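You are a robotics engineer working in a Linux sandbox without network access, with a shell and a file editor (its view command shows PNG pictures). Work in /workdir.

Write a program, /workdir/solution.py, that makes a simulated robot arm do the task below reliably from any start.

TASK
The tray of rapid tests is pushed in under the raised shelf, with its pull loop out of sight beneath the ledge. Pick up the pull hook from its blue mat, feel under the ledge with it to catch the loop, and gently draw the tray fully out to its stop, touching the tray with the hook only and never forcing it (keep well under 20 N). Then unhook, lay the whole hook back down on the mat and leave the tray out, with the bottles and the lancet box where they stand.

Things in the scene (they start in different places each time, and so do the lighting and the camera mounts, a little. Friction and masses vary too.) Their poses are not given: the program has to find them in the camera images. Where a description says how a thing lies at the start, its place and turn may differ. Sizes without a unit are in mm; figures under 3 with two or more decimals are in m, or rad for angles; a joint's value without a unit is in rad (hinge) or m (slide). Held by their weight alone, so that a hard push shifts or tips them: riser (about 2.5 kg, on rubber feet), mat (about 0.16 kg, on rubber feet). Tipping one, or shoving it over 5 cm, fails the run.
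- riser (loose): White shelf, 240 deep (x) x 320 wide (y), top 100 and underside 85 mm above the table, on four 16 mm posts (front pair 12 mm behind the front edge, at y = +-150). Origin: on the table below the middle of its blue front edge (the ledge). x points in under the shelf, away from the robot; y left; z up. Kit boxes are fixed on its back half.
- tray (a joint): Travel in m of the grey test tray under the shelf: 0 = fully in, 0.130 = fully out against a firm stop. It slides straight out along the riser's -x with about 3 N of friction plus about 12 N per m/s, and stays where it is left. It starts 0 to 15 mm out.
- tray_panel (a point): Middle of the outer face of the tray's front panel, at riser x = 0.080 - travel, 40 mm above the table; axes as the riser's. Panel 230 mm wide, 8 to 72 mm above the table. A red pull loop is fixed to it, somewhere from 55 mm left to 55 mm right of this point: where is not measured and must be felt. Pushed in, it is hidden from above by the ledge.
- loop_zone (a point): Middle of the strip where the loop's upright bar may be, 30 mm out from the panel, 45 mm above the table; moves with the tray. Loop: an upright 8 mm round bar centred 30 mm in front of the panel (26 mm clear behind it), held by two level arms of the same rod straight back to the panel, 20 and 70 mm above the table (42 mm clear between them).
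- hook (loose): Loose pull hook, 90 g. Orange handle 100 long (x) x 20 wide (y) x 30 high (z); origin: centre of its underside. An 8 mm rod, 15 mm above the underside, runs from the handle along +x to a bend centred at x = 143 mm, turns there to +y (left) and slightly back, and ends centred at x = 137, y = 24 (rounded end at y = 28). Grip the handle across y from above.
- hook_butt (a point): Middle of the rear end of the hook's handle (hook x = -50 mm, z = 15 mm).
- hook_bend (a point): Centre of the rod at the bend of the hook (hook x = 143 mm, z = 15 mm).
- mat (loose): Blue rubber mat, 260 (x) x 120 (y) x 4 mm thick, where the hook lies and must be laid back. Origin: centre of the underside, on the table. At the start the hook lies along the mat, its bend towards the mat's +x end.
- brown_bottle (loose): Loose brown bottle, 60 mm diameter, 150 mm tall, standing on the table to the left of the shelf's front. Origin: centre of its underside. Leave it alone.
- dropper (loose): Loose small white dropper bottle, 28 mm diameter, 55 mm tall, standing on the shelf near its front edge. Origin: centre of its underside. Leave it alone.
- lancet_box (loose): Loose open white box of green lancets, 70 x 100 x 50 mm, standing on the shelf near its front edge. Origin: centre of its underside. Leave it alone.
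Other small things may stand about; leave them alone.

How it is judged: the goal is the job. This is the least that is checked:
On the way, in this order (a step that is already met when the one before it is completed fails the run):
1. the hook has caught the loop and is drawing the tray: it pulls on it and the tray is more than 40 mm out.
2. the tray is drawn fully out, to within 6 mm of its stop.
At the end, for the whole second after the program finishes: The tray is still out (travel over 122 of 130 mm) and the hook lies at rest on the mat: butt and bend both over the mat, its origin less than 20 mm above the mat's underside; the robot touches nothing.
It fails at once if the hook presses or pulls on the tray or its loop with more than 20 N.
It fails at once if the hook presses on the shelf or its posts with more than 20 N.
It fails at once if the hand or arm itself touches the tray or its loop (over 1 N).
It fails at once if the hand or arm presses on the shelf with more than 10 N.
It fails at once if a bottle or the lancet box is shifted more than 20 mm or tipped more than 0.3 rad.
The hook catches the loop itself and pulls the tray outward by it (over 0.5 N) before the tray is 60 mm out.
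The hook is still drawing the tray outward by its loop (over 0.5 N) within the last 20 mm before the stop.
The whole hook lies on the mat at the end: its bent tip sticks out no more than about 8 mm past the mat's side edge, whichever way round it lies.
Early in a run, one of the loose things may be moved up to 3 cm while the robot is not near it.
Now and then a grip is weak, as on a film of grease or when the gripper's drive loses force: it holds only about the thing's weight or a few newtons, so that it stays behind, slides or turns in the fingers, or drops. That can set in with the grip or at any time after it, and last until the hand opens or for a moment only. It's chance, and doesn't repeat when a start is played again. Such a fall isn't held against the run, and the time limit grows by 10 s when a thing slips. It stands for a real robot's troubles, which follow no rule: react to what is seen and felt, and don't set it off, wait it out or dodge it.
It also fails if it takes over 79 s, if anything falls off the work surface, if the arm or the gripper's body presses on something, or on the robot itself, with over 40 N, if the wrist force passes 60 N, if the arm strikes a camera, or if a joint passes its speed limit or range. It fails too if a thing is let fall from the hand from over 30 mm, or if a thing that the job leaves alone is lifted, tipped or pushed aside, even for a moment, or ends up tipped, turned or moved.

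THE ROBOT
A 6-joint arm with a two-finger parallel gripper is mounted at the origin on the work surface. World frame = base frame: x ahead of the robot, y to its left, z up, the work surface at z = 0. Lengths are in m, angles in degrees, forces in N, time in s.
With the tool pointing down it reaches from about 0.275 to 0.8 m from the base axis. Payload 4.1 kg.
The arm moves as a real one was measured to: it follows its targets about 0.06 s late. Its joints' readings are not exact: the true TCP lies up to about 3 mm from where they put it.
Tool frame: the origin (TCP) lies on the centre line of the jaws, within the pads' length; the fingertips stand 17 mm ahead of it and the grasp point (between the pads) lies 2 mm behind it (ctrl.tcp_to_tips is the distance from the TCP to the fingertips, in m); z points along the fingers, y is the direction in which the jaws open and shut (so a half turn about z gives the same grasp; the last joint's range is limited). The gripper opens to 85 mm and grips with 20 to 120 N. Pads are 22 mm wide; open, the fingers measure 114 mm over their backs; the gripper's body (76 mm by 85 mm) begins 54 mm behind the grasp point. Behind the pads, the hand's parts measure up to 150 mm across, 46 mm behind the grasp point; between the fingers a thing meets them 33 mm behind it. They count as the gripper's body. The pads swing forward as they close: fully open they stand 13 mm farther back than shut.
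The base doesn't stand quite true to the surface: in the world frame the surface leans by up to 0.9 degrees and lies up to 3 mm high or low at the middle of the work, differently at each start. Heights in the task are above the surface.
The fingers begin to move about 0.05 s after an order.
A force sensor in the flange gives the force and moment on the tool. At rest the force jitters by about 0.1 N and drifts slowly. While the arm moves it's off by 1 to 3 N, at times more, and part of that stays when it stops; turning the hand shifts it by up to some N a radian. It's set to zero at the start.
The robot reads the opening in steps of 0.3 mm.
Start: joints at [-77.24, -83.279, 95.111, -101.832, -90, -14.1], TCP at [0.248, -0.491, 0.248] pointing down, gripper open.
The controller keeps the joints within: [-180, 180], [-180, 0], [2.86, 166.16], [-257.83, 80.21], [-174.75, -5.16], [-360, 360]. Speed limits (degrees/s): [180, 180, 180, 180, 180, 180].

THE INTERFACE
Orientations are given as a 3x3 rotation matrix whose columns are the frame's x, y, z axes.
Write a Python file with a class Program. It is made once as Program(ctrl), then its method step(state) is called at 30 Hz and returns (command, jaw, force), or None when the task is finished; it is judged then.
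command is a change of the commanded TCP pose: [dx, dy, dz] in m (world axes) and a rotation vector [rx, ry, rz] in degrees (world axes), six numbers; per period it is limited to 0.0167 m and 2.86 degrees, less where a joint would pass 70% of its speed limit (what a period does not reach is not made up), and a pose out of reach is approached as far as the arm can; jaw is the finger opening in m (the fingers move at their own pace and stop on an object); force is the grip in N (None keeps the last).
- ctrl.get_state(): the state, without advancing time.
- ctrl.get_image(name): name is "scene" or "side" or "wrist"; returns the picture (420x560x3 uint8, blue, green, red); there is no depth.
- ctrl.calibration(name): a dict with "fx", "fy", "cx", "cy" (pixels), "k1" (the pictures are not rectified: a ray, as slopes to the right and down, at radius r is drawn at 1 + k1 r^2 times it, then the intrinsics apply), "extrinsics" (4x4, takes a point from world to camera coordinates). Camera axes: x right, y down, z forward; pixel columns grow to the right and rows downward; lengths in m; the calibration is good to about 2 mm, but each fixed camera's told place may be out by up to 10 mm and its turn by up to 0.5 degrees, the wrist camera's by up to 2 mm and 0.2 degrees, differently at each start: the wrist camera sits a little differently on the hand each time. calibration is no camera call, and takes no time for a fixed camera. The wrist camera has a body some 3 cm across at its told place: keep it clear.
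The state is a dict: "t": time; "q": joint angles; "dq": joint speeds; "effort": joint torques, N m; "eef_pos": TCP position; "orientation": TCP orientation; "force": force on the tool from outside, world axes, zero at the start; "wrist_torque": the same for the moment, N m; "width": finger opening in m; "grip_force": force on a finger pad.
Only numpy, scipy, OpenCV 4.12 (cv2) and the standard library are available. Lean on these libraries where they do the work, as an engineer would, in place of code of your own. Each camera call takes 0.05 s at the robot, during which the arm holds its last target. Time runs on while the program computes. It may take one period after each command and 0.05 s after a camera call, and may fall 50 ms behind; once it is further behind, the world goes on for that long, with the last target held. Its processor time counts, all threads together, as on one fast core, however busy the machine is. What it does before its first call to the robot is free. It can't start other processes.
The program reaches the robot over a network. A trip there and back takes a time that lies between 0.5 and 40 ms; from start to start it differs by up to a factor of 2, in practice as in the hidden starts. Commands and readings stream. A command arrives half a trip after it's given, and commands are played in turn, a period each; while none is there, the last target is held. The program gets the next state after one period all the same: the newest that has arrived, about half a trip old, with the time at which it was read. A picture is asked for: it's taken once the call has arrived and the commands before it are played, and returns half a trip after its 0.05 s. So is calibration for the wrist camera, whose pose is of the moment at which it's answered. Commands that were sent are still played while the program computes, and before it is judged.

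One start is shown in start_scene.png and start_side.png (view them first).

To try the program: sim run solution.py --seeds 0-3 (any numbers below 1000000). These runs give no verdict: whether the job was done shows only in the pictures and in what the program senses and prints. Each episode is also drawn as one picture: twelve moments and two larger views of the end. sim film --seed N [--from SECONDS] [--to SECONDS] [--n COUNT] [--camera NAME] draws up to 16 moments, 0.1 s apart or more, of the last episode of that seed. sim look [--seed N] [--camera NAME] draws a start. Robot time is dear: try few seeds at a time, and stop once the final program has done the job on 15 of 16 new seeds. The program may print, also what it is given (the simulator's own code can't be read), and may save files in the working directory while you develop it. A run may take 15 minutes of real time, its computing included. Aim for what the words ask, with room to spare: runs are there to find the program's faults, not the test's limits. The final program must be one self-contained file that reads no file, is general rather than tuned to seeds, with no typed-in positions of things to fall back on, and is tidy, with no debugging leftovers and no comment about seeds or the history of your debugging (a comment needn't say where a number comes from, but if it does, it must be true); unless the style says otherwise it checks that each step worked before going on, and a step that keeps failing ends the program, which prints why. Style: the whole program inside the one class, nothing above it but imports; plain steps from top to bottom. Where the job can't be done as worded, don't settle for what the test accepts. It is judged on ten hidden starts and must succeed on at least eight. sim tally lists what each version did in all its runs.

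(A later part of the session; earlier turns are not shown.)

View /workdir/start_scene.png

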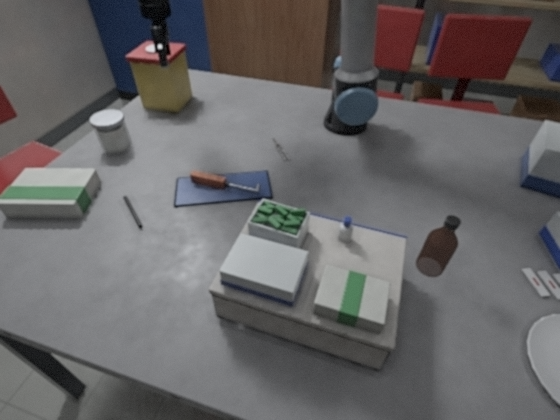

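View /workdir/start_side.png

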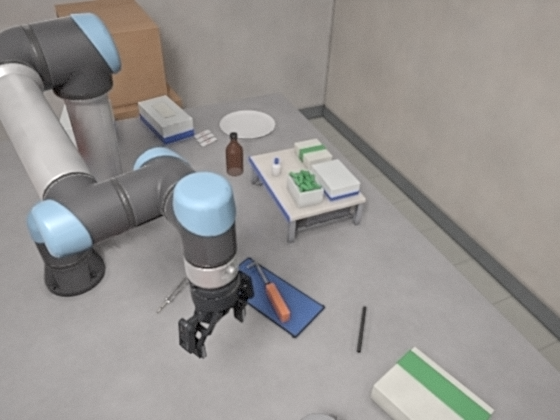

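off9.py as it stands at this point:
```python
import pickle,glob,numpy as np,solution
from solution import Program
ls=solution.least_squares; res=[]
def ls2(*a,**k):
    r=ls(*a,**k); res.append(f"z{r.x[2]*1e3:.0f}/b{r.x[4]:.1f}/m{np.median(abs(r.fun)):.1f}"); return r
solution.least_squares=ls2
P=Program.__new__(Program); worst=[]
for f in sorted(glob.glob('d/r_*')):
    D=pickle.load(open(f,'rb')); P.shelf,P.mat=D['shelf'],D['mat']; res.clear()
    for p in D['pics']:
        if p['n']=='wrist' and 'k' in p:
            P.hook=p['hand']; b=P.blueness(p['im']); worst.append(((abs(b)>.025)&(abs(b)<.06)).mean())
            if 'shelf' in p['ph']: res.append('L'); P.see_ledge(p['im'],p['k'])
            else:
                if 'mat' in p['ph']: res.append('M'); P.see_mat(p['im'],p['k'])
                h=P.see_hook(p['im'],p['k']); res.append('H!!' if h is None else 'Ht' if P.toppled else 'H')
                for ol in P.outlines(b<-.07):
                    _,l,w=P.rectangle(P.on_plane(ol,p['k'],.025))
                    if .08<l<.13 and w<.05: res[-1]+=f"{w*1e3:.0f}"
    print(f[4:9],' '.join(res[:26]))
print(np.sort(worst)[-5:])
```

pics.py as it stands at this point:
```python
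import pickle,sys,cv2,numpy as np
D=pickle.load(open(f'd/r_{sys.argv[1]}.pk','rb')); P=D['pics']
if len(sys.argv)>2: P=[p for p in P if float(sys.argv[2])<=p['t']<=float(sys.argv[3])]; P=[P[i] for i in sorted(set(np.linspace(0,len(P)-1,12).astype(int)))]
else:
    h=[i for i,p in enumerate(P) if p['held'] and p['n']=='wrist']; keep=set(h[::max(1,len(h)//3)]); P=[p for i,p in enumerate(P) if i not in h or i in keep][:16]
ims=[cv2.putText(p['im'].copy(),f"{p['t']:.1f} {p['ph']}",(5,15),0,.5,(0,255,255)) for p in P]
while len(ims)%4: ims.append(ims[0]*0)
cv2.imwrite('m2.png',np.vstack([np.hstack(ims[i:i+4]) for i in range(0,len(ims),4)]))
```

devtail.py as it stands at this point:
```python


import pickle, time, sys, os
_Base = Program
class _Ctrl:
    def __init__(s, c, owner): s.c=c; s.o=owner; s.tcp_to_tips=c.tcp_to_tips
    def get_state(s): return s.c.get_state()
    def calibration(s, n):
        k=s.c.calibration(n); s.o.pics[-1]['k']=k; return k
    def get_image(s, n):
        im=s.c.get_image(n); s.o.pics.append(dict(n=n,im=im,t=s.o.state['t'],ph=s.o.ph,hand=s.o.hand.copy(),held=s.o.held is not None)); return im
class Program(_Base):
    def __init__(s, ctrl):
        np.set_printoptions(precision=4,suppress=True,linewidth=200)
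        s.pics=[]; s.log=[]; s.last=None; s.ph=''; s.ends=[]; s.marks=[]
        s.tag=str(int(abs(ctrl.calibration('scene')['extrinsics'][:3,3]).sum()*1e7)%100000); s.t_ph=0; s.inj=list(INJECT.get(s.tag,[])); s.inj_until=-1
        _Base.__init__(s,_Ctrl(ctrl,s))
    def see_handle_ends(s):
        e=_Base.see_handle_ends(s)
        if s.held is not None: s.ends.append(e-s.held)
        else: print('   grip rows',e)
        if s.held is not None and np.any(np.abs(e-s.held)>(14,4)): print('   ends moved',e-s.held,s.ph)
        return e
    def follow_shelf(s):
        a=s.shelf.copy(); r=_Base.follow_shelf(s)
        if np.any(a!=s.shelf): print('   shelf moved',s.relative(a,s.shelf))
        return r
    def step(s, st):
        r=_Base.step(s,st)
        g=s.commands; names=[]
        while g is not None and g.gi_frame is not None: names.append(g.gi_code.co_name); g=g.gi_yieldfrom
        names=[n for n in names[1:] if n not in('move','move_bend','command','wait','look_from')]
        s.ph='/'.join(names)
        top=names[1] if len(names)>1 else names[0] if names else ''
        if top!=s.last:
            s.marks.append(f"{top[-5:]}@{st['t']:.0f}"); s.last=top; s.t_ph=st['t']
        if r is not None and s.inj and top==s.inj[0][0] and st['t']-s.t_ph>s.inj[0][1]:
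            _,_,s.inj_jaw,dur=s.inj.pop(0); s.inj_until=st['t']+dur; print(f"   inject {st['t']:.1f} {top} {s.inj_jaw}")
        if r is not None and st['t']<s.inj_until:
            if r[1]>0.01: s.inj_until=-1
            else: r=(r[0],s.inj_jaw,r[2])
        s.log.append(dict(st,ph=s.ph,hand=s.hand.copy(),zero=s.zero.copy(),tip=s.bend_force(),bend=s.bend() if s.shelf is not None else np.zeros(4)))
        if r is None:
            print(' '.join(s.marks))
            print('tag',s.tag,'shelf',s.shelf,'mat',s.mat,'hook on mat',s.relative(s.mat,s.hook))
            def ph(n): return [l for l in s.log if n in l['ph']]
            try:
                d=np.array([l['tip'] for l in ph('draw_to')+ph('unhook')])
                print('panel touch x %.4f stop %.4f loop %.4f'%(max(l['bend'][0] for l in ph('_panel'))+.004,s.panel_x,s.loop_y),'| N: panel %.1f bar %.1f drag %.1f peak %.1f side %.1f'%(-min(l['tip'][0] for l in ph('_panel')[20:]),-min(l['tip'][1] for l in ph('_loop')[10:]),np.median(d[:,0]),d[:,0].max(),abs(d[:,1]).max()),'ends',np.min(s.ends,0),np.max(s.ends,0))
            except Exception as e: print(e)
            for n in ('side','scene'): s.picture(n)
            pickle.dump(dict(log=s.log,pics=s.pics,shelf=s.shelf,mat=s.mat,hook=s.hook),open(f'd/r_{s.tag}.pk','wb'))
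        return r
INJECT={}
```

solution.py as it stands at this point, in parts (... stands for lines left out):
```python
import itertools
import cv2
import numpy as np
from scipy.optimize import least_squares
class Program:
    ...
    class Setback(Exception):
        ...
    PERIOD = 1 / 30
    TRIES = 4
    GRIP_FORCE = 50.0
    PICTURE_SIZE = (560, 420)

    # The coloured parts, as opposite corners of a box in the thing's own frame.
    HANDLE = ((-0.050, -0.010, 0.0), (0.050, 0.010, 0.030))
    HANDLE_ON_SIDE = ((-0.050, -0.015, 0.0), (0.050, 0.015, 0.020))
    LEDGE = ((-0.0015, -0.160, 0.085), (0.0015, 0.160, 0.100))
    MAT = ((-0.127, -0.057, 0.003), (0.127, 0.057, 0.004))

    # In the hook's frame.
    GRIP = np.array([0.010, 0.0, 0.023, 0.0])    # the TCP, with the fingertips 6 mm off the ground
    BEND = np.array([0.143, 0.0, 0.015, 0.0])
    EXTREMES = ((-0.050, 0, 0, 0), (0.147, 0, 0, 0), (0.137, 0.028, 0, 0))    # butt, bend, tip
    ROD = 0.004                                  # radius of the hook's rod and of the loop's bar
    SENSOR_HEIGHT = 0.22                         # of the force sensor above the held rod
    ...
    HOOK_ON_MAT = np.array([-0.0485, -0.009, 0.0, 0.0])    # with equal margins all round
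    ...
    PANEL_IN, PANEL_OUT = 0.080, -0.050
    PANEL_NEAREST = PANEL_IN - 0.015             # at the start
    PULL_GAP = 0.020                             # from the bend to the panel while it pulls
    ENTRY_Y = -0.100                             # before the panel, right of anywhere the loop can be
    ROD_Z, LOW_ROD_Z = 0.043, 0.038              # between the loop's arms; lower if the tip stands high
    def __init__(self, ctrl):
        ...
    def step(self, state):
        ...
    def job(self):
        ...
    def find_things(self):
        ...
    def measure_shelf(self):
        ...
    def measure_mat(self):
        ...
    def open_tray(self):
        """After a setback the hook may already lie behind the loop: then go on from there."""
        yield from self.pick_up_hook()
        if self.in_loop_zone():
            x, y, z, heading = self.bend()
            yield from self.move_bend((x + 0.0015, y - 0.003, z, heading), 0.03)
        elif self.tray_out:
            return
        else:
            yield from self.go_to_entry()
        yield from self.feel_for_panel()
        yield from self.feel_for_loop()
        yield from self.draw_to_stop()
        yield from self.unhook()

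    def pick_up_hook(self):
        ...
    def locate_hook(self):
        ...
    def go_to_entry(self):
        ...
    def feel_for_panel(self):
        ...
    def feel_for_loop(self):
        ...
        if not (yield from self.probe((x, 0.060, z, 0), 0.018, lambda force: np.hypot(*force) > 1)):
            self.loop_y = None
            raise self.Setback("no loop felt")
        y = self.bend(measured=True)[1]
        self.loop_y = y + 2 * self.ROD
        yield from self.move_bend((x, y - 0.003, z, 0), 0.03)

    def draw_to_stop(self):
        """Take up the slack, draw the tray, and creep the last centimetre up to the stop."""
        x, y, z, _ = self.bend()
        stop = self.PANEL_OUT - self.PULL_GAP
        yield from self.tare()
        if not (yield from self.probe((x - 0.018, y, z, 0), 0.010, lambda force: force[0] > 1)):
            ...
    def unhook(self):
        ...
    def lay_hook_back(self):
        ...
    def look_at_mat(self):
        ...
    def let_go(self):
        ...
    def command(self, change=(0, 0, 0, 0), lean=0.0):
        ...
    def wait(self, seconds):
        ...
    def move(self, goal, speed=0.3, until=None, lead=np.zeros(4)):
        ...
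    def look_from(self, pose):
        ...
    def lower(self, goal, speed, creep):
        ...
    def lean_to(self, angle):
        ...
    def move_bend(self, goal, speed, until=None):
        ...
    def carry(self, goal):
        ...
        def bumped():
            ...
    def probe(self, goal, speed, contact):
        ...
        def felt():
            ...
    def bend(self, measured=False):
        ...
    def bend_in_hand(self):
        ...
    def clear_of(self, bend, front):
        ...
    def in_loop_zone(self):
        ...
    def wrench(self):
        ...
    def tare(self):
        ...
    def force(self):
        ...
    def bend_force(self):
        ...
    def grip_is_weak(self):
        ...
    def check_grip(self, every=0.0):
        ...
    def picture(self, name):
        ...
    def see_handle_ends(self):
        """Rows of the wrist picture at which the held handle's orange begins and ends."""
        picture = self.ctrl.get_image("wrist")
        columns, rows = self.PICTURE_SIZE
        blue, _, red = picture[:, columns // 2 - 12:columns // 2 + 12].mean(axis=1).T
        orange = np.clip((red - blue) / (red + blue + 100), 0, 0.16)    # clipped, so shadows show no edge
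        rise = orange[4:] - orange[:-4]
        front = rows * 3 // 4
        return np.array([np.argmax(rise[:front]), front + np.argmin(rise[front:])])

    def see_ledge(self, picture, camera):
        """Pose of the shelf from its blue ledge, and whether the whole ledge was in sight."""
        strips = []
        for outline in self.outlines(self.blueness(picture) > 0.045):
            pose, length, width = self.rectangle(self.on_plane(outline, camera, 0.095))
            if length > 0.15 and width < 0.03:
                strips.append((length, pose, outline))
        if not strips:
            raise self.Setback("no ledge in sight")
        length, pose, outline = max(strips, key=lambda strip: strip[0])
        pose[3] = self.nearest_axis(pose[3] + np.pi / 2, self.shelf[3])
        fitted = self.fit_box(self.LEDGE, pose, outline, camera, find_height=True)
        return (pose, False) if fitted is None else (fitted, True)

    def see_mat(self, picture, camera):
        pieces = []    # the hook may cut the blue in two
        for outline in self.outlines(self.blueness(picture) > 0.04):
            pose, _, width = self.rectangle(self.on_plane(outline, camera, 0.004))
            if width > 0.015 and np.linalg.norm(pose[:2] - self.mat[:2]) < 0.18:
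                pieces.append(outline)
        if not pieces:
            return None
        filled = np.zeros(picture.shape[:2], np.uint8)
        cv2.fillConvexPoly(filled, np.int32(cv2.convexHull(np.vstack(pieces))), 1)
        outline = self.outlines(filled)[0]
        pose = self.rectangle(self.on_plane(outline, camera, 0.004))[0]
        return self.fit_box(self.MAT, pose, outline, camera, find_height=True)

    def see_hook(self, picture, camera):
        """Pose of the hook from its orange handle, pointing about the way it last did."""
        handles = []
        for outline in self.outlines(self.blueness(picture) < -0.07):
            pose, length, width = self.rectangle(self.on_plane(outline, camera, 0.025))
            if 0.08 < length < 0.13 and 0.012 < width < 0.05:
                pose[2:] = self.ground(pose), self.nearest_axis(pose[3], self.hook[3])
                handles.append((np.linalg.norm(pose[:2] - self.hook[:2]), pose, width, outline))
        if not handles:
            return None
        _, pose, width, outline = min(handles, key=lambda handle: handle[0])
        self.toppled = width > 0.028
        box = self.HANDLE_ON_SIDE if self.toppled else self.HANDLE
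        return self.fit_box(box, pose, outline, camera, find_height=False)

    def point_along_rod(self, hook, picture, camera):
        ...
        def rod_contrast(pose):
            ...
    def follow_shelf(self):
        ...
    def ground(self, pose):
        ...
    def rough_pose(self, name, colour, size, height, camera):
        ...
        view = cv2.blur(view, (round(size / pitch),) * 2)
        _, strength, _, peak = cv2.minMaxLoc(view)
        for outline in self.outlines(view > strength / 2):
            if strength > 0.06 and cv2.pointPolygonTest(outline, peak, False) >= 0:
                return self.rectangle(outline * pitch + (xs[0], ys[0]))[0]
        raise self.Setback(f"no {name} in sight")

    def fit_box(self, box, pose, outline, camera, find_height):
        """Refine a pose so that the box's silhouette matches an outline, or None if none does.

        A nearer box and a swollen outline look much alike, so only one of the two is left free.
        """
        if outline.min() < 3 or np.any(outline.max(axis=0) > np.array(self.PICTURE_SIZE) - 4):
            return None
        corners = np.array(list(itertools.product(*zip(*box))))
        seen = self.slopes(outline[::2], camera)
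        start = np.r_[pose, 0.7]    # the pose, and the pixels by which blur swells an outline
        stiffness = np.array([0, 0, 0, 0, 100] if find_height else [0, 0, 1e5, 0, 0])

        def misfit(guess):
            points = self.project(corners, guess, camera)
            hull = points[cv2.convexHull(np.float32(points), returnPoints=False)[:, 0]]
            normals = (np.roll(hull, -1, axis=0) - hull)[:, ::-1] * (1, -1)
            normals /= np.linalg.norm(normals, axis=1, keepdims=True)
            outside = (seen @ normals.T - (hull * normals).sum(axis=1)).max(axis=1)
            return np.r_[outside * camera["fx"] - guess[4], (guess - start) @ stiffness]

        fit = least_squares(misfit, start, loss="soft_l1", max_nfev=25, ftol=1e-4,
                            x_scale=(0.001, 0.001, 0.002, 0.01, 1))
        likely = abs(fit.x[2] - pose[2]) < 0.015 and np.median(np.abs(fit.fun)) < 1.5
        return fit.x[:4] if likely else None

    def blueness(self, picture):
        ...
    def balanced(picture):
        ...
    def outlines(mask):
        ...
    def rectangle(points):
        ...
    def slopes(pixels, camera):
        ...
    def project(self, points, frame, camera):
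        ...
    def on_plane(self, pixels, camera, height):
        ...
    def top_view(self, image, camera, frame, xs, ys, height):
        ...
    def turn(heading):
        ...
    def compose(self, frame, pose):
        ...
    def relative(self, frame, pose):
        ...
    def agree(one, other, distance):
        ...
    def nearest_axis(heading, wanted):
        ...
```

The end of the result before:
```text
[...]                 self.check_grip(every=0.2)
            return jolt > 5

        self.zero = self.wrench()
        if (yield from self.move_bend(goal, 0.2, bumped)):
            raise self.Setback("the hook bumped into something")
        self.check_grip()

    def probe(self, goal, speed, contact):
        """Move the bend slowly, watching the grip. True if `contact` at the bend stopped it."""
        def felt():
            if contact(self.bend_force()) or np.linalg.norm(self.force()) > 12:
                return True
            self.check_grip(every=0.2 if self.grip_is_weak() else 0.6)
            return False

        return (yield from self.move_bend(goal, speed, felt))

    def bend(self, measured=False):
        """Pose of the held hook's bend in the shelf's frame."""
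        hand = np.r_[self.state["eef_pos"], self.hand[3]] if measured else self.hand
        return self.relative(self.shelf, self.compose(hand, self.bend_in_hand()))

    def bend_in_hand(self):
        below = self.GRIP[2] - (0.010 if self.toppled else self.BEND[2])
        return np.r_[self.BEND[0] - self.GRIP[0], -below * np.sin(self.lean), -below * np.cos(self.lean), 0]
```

```bash
cd /workdir; sed -i 's/        if r is None:$/        if r is None or st["t"]>78:\n            r=None/' devtail.py; cat solution.py devtail.py > dev.py; cat >> dev.py <<'E'
INJECT={'18647':[('draw_to_stop',1.9,.03,.15)]}
E
sim run dev.py --seeds 7 | grep -v drawn; python3 - <<'E'
import pickle,cv2,numpy as np
D=pickle.load(open('d/r_18647.pk','rb')); P=[p for p in D['pics'] if p['n']=='wrist' and 'k' not in p and p['t']>31]
Q=[P[i] for i in np.linspace(0,len(P)-1,6).astype(int)]
cv2.imwrite('m2.png',np.hstack([cv2.putText(cv2.resize(p['im'][300:,240:320],None,fx=4,fy=4,interpolation=cv2.INTER_CUBIC),f"{p['t']:.1f}",(5,15),0,.5,(0,255,255)) for p in Q]))
for p in Q[:3]:
    b,_,r=p['im'][:,268:292].mean(1).T; print(np.round((r-b)/(r+b+100)*100)[370:416].astype(int)); print(r[370:416].astype(int))
E
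```

View /workdir/m2.png

```text
seed 7: ran (79.53 s, 0.09 s of it while the program computed)
  peaks (forces smoothed over 0.04 s; joint_speed as a share of its limit): {'wrist_N': 15.18, 'joint_speed': 0.53}
  printed:
       grip rows [149 384]
       inject 30.0 draw_to_stop 0.03
       ends moved [ -1 -26] open_tray/draw_to_stop/probe
    30.3 s, open_tray: the hook has slipped in the fingers
       grip rows [144 406]
       ends moved [  0 -12] open_tray/draw_to_stop/probe
    43.5 s, open_tray: the hook has slipped in the fingers
       grip rows [146 406]
       ends moved [  0 -11] lay_hook_back/carry
    66.4 s, lay_hook_back: the hook has slipped in the fingers
       grip rows [150 384]
    hings@0 shelf@0 t_mat@3 _hook@5 entry@10 panel@12 _loop@19 _stop@28 tare@30 et_go@31 _hook@32 _tray@36 panel@36 _loop@39 _stop@40 tare@44 lower@44 et_go@46 _hook@47 _tray@51 panel@52 _loop@54 _stop@55 nhook@62 carry@65 tare@66 lower@67 et_go@69 _hook@70 carry@74 et_go@74
    tag 18647 shelf [ 0.6291 -0.0158  0.0029  0.042 ] mat [ 0.4797 -0.1873 -0.0005  2.1808] hook on mat [ 0.0485  0.009   0.004  -3.1416]
    panel touch x 0.0779 stop -0.0483 loop 0.0434 | N: panel 3.5 bar 4.1 drag 1.7 peak 7.6 side 0.9 ends [-11 -26] [0 3]
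1 run
[14 14 14 14 14 14 14 14 14 14 14 14 14 14 14 15 14 15 15 15 15 14 14 13
 12 12 13 11  8  7  9 11  9  8  9 10 10  9  8  6  5  4  3  3  3  2]
[222 221 220 218 217 214 212 211 209 206 203 201 198 195 191 188 185 183
 181 178 174 172 172 165 148 112  71  61  65  55  33  29  55  81  73  47
  35  35  31  35  32  28  32  29  29  28]
[15 15 15 14 14 14 14 14 14 14 14 14 14 14 14 14 14 14 14 14 14 14 13 13
 12 12 13 14 10  9 10 12 10  9  9 11 11  8  7  6  5  4  3  3  2  2]
[225 226 226 226 225 225 225 225 225 224 223 223 223 223 223 223 223 223
 223 224 223 225 225 221 206 167 100  56  59  54  34  26  51  78  69  45
  31  34  32  33  30  31  30  28  27  28]
[15 15 15 15 15 15 15 15 15 15 15 15 15 15 15 15 15 15 15 15 14 14 14 13
 12 11 10 10  8  8 10 11  9  8  9 10  9  8  6  6  5  4  3  3  2  2]
[210 210 210 209 210 210 210 210 209 209 207 208 207 208 207 208 208 209
 209 209 211 211 212 213 212 197 157 107  82  59  31  21  46  71  62  39
  31  28  30  28  26  28  25  23  23  25]
```

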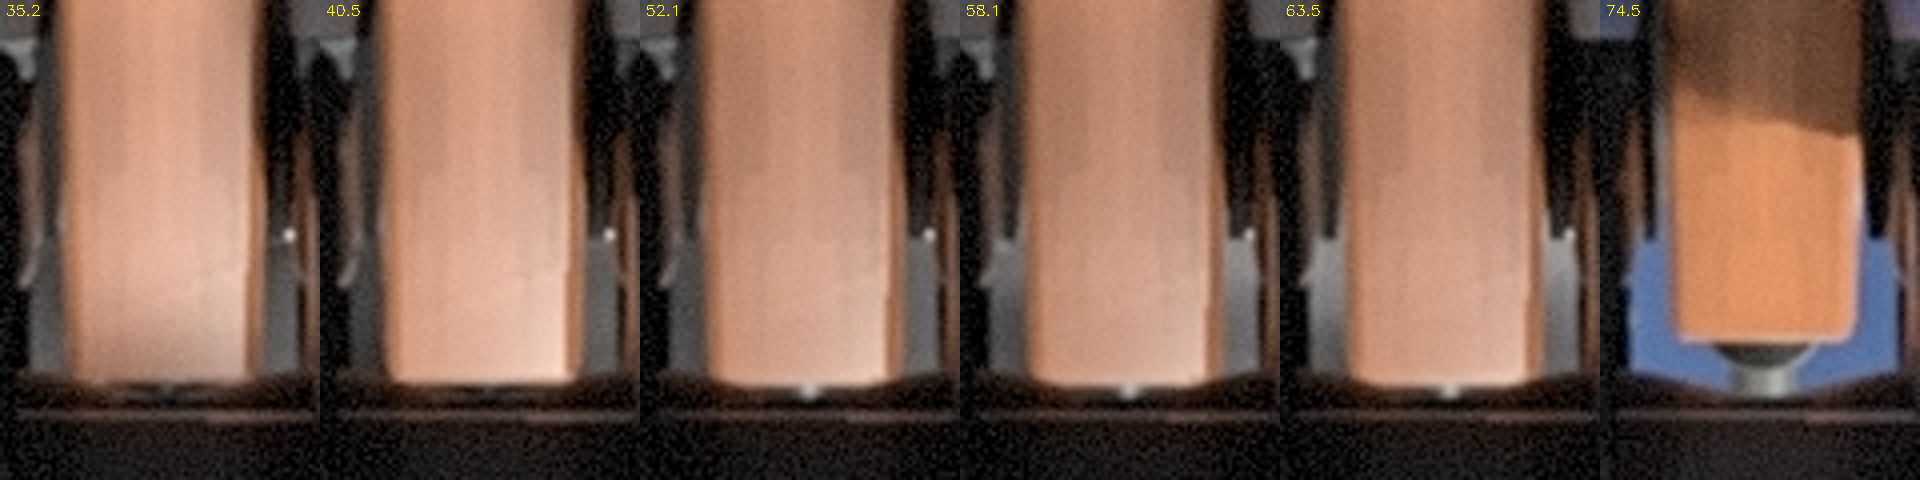

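```bash
cd /workdir; python3 - <<'E'
s=open('solution.py').read()
def rep(a,b,n=1):
    global s
    assert s.count(a)==n,(s.count(a),a); s=s.replace(a,b)
rep("((-0.0015, -0.160, 0.085), (0.0015, 0.160, 0.100))","((-0.002, -0.160, 0.085), (0.002, 0.160, 0.100))")
rep("self.fit_box(self.LEDGE, pose, outline, camera, find_height=True)","self.fit_box(self.LEDGE, pose, outline, camera, height_doubt=0.01, swell_doubt=2)")
rep("self.fit_box(self.MAT, pose, outline, camera, find_height=True)","self.fit_box(self.MAT, pose, outline, camera, height_doubt=0.01, swell_doubt=0.01)")
rep("find_height=False","height_doubt=1e-5, swell_doubt=2")
rep("camera, find_height):","camera, height_doubt, swell_doubt):")
rep("        A nearer box and a swollen outline look much alike, so only one of the two is left free.\n","        Blur swells an outline by some pixels, which looks much like a nearer box. The two doubts\n        (m and pixels) say how freely the fit may change the height and the swell.\n")
rep("    # the pose, and the pixels by which blur swells an outline\n        stiffness = np.array([0, 0, 0, 0, 100] if find_height else [0, 0, 1e5, 0, 0])\n","\n")
rep("return np.r_[outside * camera[\"fx\"] - guess[4], (guess - start) @ stiffness]","return np.r_[outside * camera[\"fx\"] - guess[4], (guess - start)[[2, 4]] / (height_doubt, swell_doubt)]")
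rep('''        blue, _, red = picture[:, columns // 2 - 12:columns // 2 + 12].mean(axis=1).T
        orange = np.clip((red - blue) / (red + blue + 100), 0, 0.16)    # clipped, so shadows show no edge
''','''        blue, _, red = np.median(picture[:, columns // 2 - 12:columns // 2 + 12], axis=1).T
        # Glare pales the handle, so brightness counts too; the cap keeps shadows from showing as edges.
        orange = np.clip(red - blue + np.maximum(red - 150, 0) / 3, 0, 50)
''')
open('solution.py','w').write(s)
E
python3 off9.py | grep -o '^[0-9.]* \(L z[^ ]* \)*M z[^ ]*'; cat > off3.py <<'E'
import pickle,glob,numpy as np,sys
from solution import Program
P=Program.__new__(Program)
class C:
    def get_image(s,n): return s.im
P.ctrl=C()
for f in sorted(glob.glob('d/r_*')):
    D=pickle.load(open(f,'rb')); out=[]
    for p in D['pics']:
        if p['n']=='wrist' and 'k' not in p:
            P.ctrl.im=p['im']; e=P.see_handle_ends()
            if not p['held']: out.append([e])
            else: out[-1].append(e)
    print(f[4:9],' | '.join(f"{o[0]} {np.min(o[:-1],0)-o[0]} {np.max(o[:-1],0)-o[0]} last {o[-1]-o[0]}" for o in out))
E
python3 off3.py
```

```text
18647 L z2/b0.5/m0.3 L z1/b0.7/m0.1 M z-1/b0.7/m0.3
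23492 L z-1/b0.2/m0.3 L z-2/b0.6/m0.3 M z3/b0.7/m0.3
29016 L z-0/b-0.0/m0.3 L z-1/b-0.3/m0.3 M z-4/b0.7/m0.3
39759 L z3/b0.1/m0.2 L z1/b0.3/m0.4 M z2/b0.7/m0.3
4035. L z1/b0.3/m0.3 L z0/b0.6/m0.3 M z-4/b0.7/m0.3
54329 L z-1/b0.1/m0.3 L z-3/b0.3/m0.1 M z3/b-0.7/m0.3
61810 L z0/b0.3/m0.3 L z1/b0.2/m0.3 M z1/b0.7/m0.3
65348 L z-1/b0.7/m0.3 M z-1/b0.7/m0.3
74537 L z2/b0.5/m0.2 L z-0/b0.8/m0.1 M z-3/b0.7/m0.2
76872 L z-1/b-0.1/m0.3 M z0/b0.7/m0.3
7870. L z3/b0.3/m0.2 L z2/b0.5/m0.3 M z4/b0.7/m0.3
94182 L z-1/b0.5/m0.3 L z-1/b0.2/m0.1 M z1/b0.7/m0.2
96551 L z-5/b0.8/m0.3 L z-5/b0.9/m0.1 M z-2/b0.7/m0.3
18647 [149 385] [-11  -2] [0 0] last [ -1 -28] | [144 393] [-1  0] [0 2] last [0 1] | [146 395] [0 0] [0 0] last [0 1] | [149 385] [0 0] [0 0] last [0 0]
23492 [149 384] [-9 -2] [0 0] last [-28 -40] | [144 385] [-1 -1] [0 0] last [2 0]
29016 [142 385] [-3 -1] [7 0] last [6 0] | [147 393] [-2 -2] [1 0] last [-2 -2]
39759 [141 388] [-2 -1] [0 0] last [  1 -28] | [143 371] [-1 -1] [1 0] last [1 0]
4035. [142 385] [-1  0] [0 1] last [0 0]
54329 [148 386] [-8 -2] [0 0] last [-14 -34] | [142 370] [-1  0] [4 1] last [4 2]
61810 [149 386] [-8 -1] [0 0] last [-7 -1]
65348 [142 393] [-2 -2] [12  3] last [14  3] | [140 396] [-1  0] [0 1] last [1 1]
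74537 [144 383] [-2 -1] [1 0] last [-19 -66] | [143 388] [-1 -1] [2 0] last [0 0]
76872 [142 388] [-1 -4] [0 0] last [-1 -7] | [142 387] [-1 -1] [0 0] last [0 0] | [142 386] [0 0] [0 0] last [ -7 -37] | [142 385] [-2  0] [0 1] last [-1  0]
7870. [143 385] [0 0] [6 0] last [0 0]
94182 [143 385] [-2 -1] [8 1] last [0 1]
96551 [147 385] [-8 -3] [0 0] last [ -2 -30] | [143 368] [-1  0] [1 1] last [2 1]
```

```bash
cd /workdir; python3 - <<'E'
s=open('solution.py').read()
s=s.replace("> (14, 4)","> (14, 5)")
s=s.replace('''"""Pose of the hook from its orange handle, pointing about the way it last did."""''','''"""Pose of the hook from its handle, pointing about the way it last did; notes if it is toppled."""''')
open('solution.py','w').write(s)
E
sed -i 's/>(14,4)/>(14,5)/' devtail.py; cat solution.py devtail.py > dev.py; echo "INJECT={'18647':[('draw_to_stop',1.9,.03,.15)]}" >> dev.py
sim run dev.py --seeds 7 | grep -v drawn; sed -n '360,$p' solution.py; awk 'length>115' solution.py; python3 -m pyflakes solution.py 2>&1 | head
```

```text
seed 7: ran (66.8 s, 0.08 s of it while the program computed)
  peaks (forces smoothed over 0.04 s; joint_speed as a share of its limit): {'wrist_N': 13.77, 'joint_speed': 0.53}
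  printed:
       grip rows [149 385]
       ends moved [-10 -11] open_tray/go_to_entry/carry
    11.8 s, open_tray: the hook has slipped in the fingers
       grip rows [149 387]
       inject 37.4 draw_to_stop 0.03
       ends moved [  2 -26] open_tray/draw_to_stop/probe
    37.7 s, open_tray: the hook has slipped in the fingers
       grip rows [144 396]
    Done: the tray's stop was felt 128 mm out, and the hook is seen lying on the mat.
    hings@0 shelf@0 t_mat@3 _hook@5 entry@10 tare@12 lower@12 et_go@13 _hook@15 entry@19 panel@19 _loop@26 _stop@35 tare@38 lower@38 et_go@38 _hook@39 _tray@43 panel@44 _loop@47 _stop@48 nhook@56 carry@59 et_go@61 t_mat@64 @65
    tag 18647 shelf [ 0.6297 -0.016   0.0004  0.0421] mat [ 0.48   -0.1878 -0.0014  2.1807] hook on mat [ 0.0495  0.0121  0.004  -3.1469]
    panel touch x 0.0771 stop -0.0480 loop 0.0434 | N: panel 3.4 bar 3.9 drag 3.4 peak 8.3 side 1.1 ends [-10 -26] [2 2]
1 run

    def clear_of(self, bend, front):
        """The pose `bend`, drawn back until hook and hand can turn before the line x = `front`."""
        hand_behind = self.bend_in_hand()[0] * np.cos(bend[3])
        return np.r_[min(bend[0], front - 0.025, front - 0.09 + hand_behind), bend[1:]]

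    def in_loop_zone(self):
        if self.panel_x is None or self.toppled:
            return False
        x, y, _, _ = self.bend()
        return x > self.panel_x - 0.030 and abs(y) < 0.11

    # ---------------------------------------------------------------------------- feeling

    def wrench(self):
        return np.r_[self.state["force"], self.state["wrist_torque"]]

    def tare(self):
        yield from self.wait(0.17)
        readings = []
        for _ in range(3):
            yield from self.command()
            readings.append(self.wrench())
        self.zero = np.mean(readings, axis=0)

    def force(self):
        return (self.wrench() - self.zero)[:3]

    def bend_force(self):
        """Force on the bend along and across the hook, from the moments: they are far less noisy."""
        moment = self.turn(-self.hand[3]) @ (self.wrench() - self.zero)[3:]
        along = -moment[1] / (self.SENSOR_HEIGHT * np.cos(self.lean))
        across = (moment[2] - along * self.SENSOR_HEIGHT * np.sin(self.lean)) / self.bend_in_hand()[0]
        return np.array([along, across])

    def grip_is_weak(self):
        return self.state["grip_force"] < 0.7 * self.GRIP_FORCE

    def check_grip(self, every=0.0):
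        """Sliding moves both ends of the handle in the picture, drooping mainly the front one."""
        if self.state["t"] - self.last_grip_check < every:
            return
        self.last_grip_check = self.state["t"]
        if np.any(np.abs(self.see_handle_ends() - self.held) > (14, 5)):
            raise self.Setback("the hook has slipped in the fingers")

    # ---------------------------------------------------------------------------- seeing

    def picture(self, name):
        return self.ctrl.get_image(name), self.ctrl.calibration(name)

    def see_handle_ends(self):
        """Rows of the wrist picture at which the held handle's orange begins and ends."""
        picture = self.ctrl.get_image("wrist")
        columns, rows = self.PICTURE_SIZE
        blue, _, red = np.median(picture[:, columns // 2 - 12:columns // 2 + 12], axis=1).T
        # Glare pales the handle, so brightness counts too; the cap keeps shadows from showing as edges.
        orange = np.clip(red - blue + np.maximum(red - 150, 0) / 3, 0, 50)
        rise = orange[4:] - orange[:-4]
        front = rows * 3 // 4
        return np.array([np.argmax(rise[:front]), front + np.argmin(rise[front:])])

    def see_ledge(self, picture, camera):
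        """Pose of the shelf from its blue ledge, and whether the whole ledge was in sight."""
        strips = []
        for outline in self.outlines(self.blueness(picture) > 0.045):
            pose, length, width = self.rectangle(self.on_plane(outline, camera, 0.095))
            if length > 0.15 and width < 0.03:
                strips.append((length, pose, outline))
        if not strips:
            raise self.Setback("no ledge in sight")
        length, pose, outline = max(strips, key=lambda strip: strip[0])
        pose[3] = self.nearest_axis(pose[3] + np.pi / 2, self.shelf[3])
        fitted = self.fit_box(self.LEDGE, pose, outline, camera, height_doubt=0.01, swell_doubt=2)
        return (pose, False) if fitted is None else (fitted, True)

    def see_mat(self, picture, camera):
        pieces = []    # the hook may cut the blue in two
        for outline in self.outlines(self.blueness(picture) > 0.04):
            pose, _, width = self.rectangle(self.on_plane(outline, camera, 0.004))
            if width > 0.015 and np.linalg.norm(pose[:2] - self.mat[:2]) < 0.18:
                pieces.append(outline)
        if not pieces:
            return None
        filled = np.zeros(picture.shape[:2], np.uint8)
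        cv2.fillConvexPoly(filled, np.int32(cv2.convexHull(np.vstack(pieces))), 1)
        outline = self.outlines(filled)[0]
        pose = self.rectangle(self.on_plane(outline, camera, 0.004))[0]
        return self.fit_box(self.MAT, pose, outline, camera, height_doubt=0.01, swell_doubt=0.01)

    def see_hook(self, picture, camera):
        """Pose of the hook from its handle, pointing about the way it last did; notes if it is toppled."""
        handles = []
        for outline in self.outlines(self.blueness(picture) < -0.07):
            pose, length, width = self.rectangle(self.on_plane(outline, camera, 0.025))
            if 0.08 < length < 0.13 and 0.012 < width < 0.05:
                pose[2:] = self.ground(pose), self.nearest_axis(pose[3], self.hook[3])
                handles.append((np.linalg.norm(pose[:2] - self.hook[:2]), pose, width, outline))
        if not handles:
            return None
        _, pose, width, outline = min(handles, key=lambda handle: handle[0])
        self.toppled = width > 0.028
        box = self.HANDLE_ON_SIDE if self.toppled else self.HANDLE
        return self.fit_box(box, pose, outline, camera, height_doubt=1e-5, swell_doubt=2)

    def point_along_rod(self, hook, picture, camera):
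        """The pose `hook` or its half turn, whichever has the rod ahead of the handle."""
        smooth = np.float32(cv2.GaussianBlur(picture, (3, 3), 0))

        def rod_contrast(pose):
            view = self.top_view(smooth, camera, pose, np.arange(0.06, 0.135, 0.002),
                                 np.linspace(-0.014, 0.014, 15), self.BEND[2])
            right, left = (np.abs(view[5:-5] - side).sum(axis=2) for side in (view[:-10], view[10:]))
            return np.median(np.minimum(right, left).max(axis=0))

        hook = max((hook, hook + (0, 0, 0, np.pi)), key=rod_contrast)
        return np.r_[hook[:3], (hook[3] + 2.8) % (2 * np.pi) - 2.8]    # within the last joint's range

    def follow_shelf(self):
        """Correct the shelf's pose if the scene camera shows that it has been moved."""
        pitch = 0.002
        xs, ys = np.arange(-0.05, 0.30, pitch), np.arange(-0.22, 0.22, pitch)
        now = self.picture("scene")
        old, new = (self.top_view(cv2.cvtColor(picture, cv2.COLOR_BGR2GRAY), camera, self.shelf, xs, ys, 0.12)
                    for picture, camera in (self.shelf_picture, now))
        on_shelf = (np.abs(ys)[:, None] < 0.17) & (xs > 0.0) & (xs < 0.25)
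        corners = cv2.goodFeaturesToTrack(old, 80, 0.02, 8, mask=np.uint8(on_shelf))
        moved, tracked, _ = cv2.calcOpticalFlowPyrLK(old, new, corners, None)
        before, after = (points[tracked > 0] * pitch + (xs[0], ys[0]) for points in (corners, moved))
        motion, _ = cv2.estimateAffinePartial2D(before, after, ransacReprojThreshold=0.002)
        if motion is None:
            raise self.Setback("the shelf is lost from sight")
        shift = np.r_[motion[:, 2], 0, np.arctan2(motion[1, 0], motion[0, 0])]
        if np.linalg.norm(shift[:2]) > 0.003 or abs(shift[3]) > 0.015:
            self.shelf, self.shelf_picture = self.compose(self.shelf, shift), now

    def ground(self, pose):
        """Height of the mat or of the table under a pose."""
        if np.all(np.abs(self.relative(self.mat, pose)[:2]) < (0.13, 0.06)):
            return self.mat[2] + 0.004
        to_mat, to_shelf = (np.linalg.norm(pose[:2] - thing[:2]) for thing in (self.mat, self.shelf))
        return np.average((self.shelf[2], self.mat[2]), weights=(to_mat, to_shelf))

    def rough_pose(self, name, colour, size, height, camera):
        """Pose of the patch within reach, at least `size` across, where `colour` is strongest."""
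        pitch = 0.003
        xs, ys = np.arange(0.2, 0.8, pitch), np.arange(-0.6, 0.6, pitch)
        view = self.top_view(colour, camera, np.zeros(4), xs, ys, height)
        view[np.hypot(xs, ys[:, None]) > 0.8] = 0
        view = cv2.blur(view, (round(size / pitch),) * 2)
        _, strength, _, peak = cv2.minMaxLoc(view)
        for outline in self.outlines(view > strength / 2):
            if strength > 0.06 and cv2.pointPolygonTest(outline, peak, False) >= 0:
                return self.rectangle(outline * pitch + (xs[0], ys[0]))[0]
        raise self.Setback(f"no {name} in sight")

    def fit_box(self, box, pose, outline, camera, height_doubt, swell_doubt):
        """Refine a pose so that the box's silhouette matches an outline, or None if none does.

        Blur swells an outline by some pixels, which looks much like a nearer box. The two doubts
        (m and pixels) say how freely the fit may change the height and the swell.
        """
        if outline.min() < 3 or np.any(outline.max(axis=0) > np.array(self.PICTURE_SIZE) - 4):
            return None
        corners = np.array(list(itertools.product(*zip(*box))))
        seen = self.slopes(outline[::2], camera)
        start = np.r_[pose, 0.7]

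        def misfit(guess):
            points = self.project(corners, guess, camera)
            hull = points[cv2.convexHull(np.float32(points), returnPoints=False)[:, 0]]
            normals = (np.roll(hull, -1, axis=0) - hull)[:, ::-1] * (1, -1)
            normals /= np.linalg.norm(normals, axis=1, keepdims=True)
            outside = (seen @ normals.T - (hull * normals).sum(axis=1)).max(axis=1)
            return np.r_[outside * camera["fx"] - guess[4], (guess - start)[[2, 4]] / (height_doubt, swell_doubt)]

        fit = least_squares(misfit, start, loss="soft_l1", max_nfev=25, ftol=1e-4,
                            x_scale=(0.001, 0.001, 0.002, 0.01, 1))
        likely = abs(fit.x[2] - pose[2]) < 0.015 and np.median(np.abs(fit.fun)) < 1.5
        return fit.x[:4] if likely else None

    def blueness(self, picture):
        """Positive for blue, negative for orange. Shadows are evened out, but glare is not."""
        blue, green, red = self.balanced(picture)
        return (blue - red) / (np.minimum(blue + green + red, 3) + 0.5)

    @staticmethod
    def balanced(picture):
        """The colour channels, scaled so that the table (the greyer half of what is lit) is 1."""
        samples = np.float32(picture[::10, ::10].reshape(-1, 3))
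        samples = samples[samples.mean(axis=1) > 0.7 * samples.mean()]
        tint = np.ptp(samples, axis=1) / samples.mean(axis=1)
        table = samples[tint <= np.median(tint)].mean(axis=0)
        return [channel / grey for channel, grey in zip(cv2.split(cv2.GaussianBlur(picture, (3, 3), 0)), table)]

    @staticmethod
    def outlines(mask):
        contours, _ = cv2.findContours(np.uint8(mask), cv2.RETR_EXTERNAL, cv2.CHAIN_APPROX_NONE)
        return [np.float32(contour[:, 0]) for contour in contours if cv2.contourArea(contour) > 100]

    @staticmethod
    def rectangle(points):
        """Pose (along the long side), length and width of the rectangle round some points."""
        centre, size, angle = cv2.minAreaRect(np.float32(points))
        heading = np.radians(angle if size[0] > size[1] else angle + 90)
        return np.r_[centre, 0.0, heading], max(size), min(size)

    # ---------------------------------------------------------------------------- geometry

    @staticmethod
    def slopes(pixels, camera):
        """Slopes of the rays through some pixels."""
        matrix = np.array([[camera["fx"], 0, camera["cx"]], [0, camera["fy"], camera["cy"]], [0, 0, 1]])
        return cv2.undistortPoints(pixels[:, None], matrix, np.r_[camera["k1"], 0, 0, 0])[:, 0]

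    def project(self, points, frame, camera):
        """Slopes of the rays to points given in `frame`."""
        points = points @ self.turn(frame[3]).T + frame[:3]
        points = points @ camera["extrinsics"][:3, :3].T + camera["extrinsics"][:3, 3]
        return points[..., :2] / points[..., 2:]

    def on_plane(self, pixels, camera, height):
        """Where the rays through some pixels meet a level plane."""
        to_world = np.linalg.inv(camera["extrinsics"])
        rays = np.c_[self.slopes(pixels, camera), np.ones(len(pixels))] @ to_world[:3, :3].T
        return to_world[:2, 3] + rays[:, :2] * (height - to_world[2, 3]) / rays[:, 2:]

    def top_view(self, image, camera, frame, xs, ys, height):
        """The image resampled on a level grid in `frame`: columns xs, rows ys."""
        slopes = self.project(np.dstack(np.broadcast_arrays(*np.meshgrid(xs, ys), height)), frame, camera)
        slopes *= 1 + camera["k1"] * (slopes ** 2).sum(axis=2, keepdims=True)
        pixels = slopes * (camera["fx"], camera["fy"]) + (camera["cx"], camera["cy"])
        return cv2.remap(image, np.float32(pixels), None, cv2.INTER_LINEAR)

    @staticmethod
    def turn(heading):
        cos, sin = np.cos(heading), np.sin(heading)
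        return np.array([[cos, -sin, 0], [sin, cos, 0], [0, 0, 1]])

    def compose(self, frame, pose):
        """World pose of a pose given in `frame`."""
        return np.r_[frame[:3] + self.turn(frame[3]) @ pose[:3], frame[3] + pose[3]]

    def relative(self, frame, pose):
        """A world pose, given in `frame`."""
        return np.r_[self.turn(-frame[3]) @ (pose[:3] - frame[:3]), pose[3] - frame[3]]

    @staticmethod
    def agree(one, other, distance):
        return np.linalg.norm(one[:2] - other[:2]) < distance and abs(one[3] - other[3]) < 0.2

    @staticmethod
    def nearest_axis(heading, wanted):
        """`heading` turned by half turns to come nearest to `wanted`."""
        return wanted + (heading - wanted + np.pi / 2) % np.pi - np.pi / 2
```

```bash
cd /workdir; python3 off9.py | grep -o 'M z[^ ]*\|M H' | tr '\n' ' '; echo; sed -i 's/if width > 0.015 and np.linalg.norm/if width > 0.03 and np.linalg.norm/' solution.py; python3 off9.py | grep -o 'M z[^ ]*\|M H' | tr '\n' ' '; echo; sim run solution.py --seeds 100-107
```

```text
M z-1/b0.7/m0.3 M z-1/b0.7/m0.2 M z3/b0.7/m0.3 M z2/b0.7/m0.3 M z-4/b0.7/m0.3 M z-5/b0.7/m0.2 M z2/b0.7/m0.3 M z1/b0.7/m0.2 M z-4/b0.7/m0.3 M z-6/b0.7/m0.2 M z3/b-0.7/m0.3 M z1/b0.7/m0.2 M z-1/b0.7/m0.2 M z1/b0.7/m0.3 M z-2/b0.7/m0.2 M z-1/b0.7/m0.3 M z-1/b0.7/m0.2 M z-3/b0.7/m0.2 M z-5/b0.7/m0.3 M z0/b0.7/m0.3 M z-0/b0.7/m0.2 M z4/b0.7/m0.3 M z3/b0.7/m0.2 M z1/b0.7/m0.2 M z-1/b0.7/m0.3 M z-2/b0.7/m0.3 M z-2/b0.7/m0.3 
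M z-1/b0.7/m0.3 M z-1/b0.7/m0.2 M z3/b0.7/m0.3 M z2/b0.7/m0.3 M z-4/b0.7/m0.3 M z-5/b0.7/m0.2 M z2/b0.7/m0.3 M z1/b0.7/m0.2 M z-4/b0.7/m0.3 M z-6/b0.7/m0.2 M z3/b-0.7/m0.3 M z1/b0.7/m0.2 M z-1/b0.7/m0.2 M z1/b0.7/m0.3 M z-2/b0.7/m0.2 M z-1/b0.7/m0.3 M z-1/b0.7/m0.2 M z-3/b0.7/m0.2 M z-5/b0.7/m0.3 M z0/b0.7/m0.3 M z-0/b0.7/m0.2 M z4/b0.7/m0.3 M z3/b0.7/m0.2 M z1/b0.7/m0.2 M z-1/b0.7/m0.3 M z-2/b0.7/m0.3 M z-2/b0.7/m0.3 
seed 100: ran (60.14 s)
  peaks (forces smoothed over 0.04 s; joint_speed as a share of its limit): {'wrist_N': 7.23, 'joint_speed': 0.52}
  printed:
    30.1 s, open_tray: the hook has slipped in the fingers
    Done: the tray's stop was felt 128 mm out, and the hook is seen lying on the mat.
seed 101: ran (48.33 s)
  peaks (forces smoothed over 0.04 s; joint_speed as a share of its limit): {'wrist_N': 15.41, 'joint_speed': 0.57}
  printed:
    Done: the tray's stop was felt 128 mm out, and the hook is seen lying on the mat.
seed 102: ran (45.19 s)
  peaks (forces smoothed over 0.04 s; joint_speed as a share of its limit): {'wrist_N': 7.99, 'joint_speed': 0.53}
  printed:
    Done: the tray's stop was felt 129 mm out, and the hook is seen lying on the mat.
seed 103: ran (48.01 s)
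  peaks (forces smoothed over 0.04 s; joint_speed as a share of its limit): {'wrist_N': 13.97, 'joint_speed': 0.53}
  printed:
    10.4 s, open_tray: the hook has dropped
    Done: the tray's stop was felt 130 mm out, and the hook is seen lying on the mat.
seed 104: ran (49.26 s)
  peaks (forces smoothed over 0.04 s; joint_speed as a share of its limit): {'wrist_N': 17.68, 'joint_speed': 0.57}
  printed:
    Done: the tray's stop was felt 129 mm out, and the hook is seen lying on the mat.
seed 105: ran (46.94 s)
  peaks (forces smoothed over 0.04 s; joint_speed as a share of its limit): {'wrist_N': 6.86, 'joint_speed': 0.57}
  printed:
    Done: the tray's stop was felt 130 mm out, and the hook is seen lying on the mat.
seed 106: ran (43.99 s)
  peaks (forces smoothed over 0.04 s; joint_speed as a share of its limit): {'wrist_N': 8.34, 'joint_speed': 0.58}
  printed:
    Done: the tray's stop was felt 128 mm out, and the hook is seen lying on the mat.
seed 107: ran (42.84 s)
  peaks (forces smoothed over 0.04 s; joint_speed as a share of its limit): {'wrist_N': 10.93, 'joint_speed': 0.48}
  printed:
    Done: the tray's stop was felt 129 mm out, and the hook is seen lying on the mat.
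seed 100 drawn, picture: /workdir/pics/film_51_100.png
seed 101 drawn, picture: /workdir/pics/film_51_101.png
seed 102 drawn, picture: /workdir/pics/film_51_102.png
seed 103 drawn, picture: /workdir/pics/film_51_103.png
seed 104 drawn, picture: /workdir/pics/film_51_104.png
seed 105 drawn, picture: /workdir/pics/film_51_105.png
seed 106 drawn, picture: /workdir/pics/film_51_106.png
seed 107 drawn, picture: /workdir/pics/film_51_107.png
8 run
```

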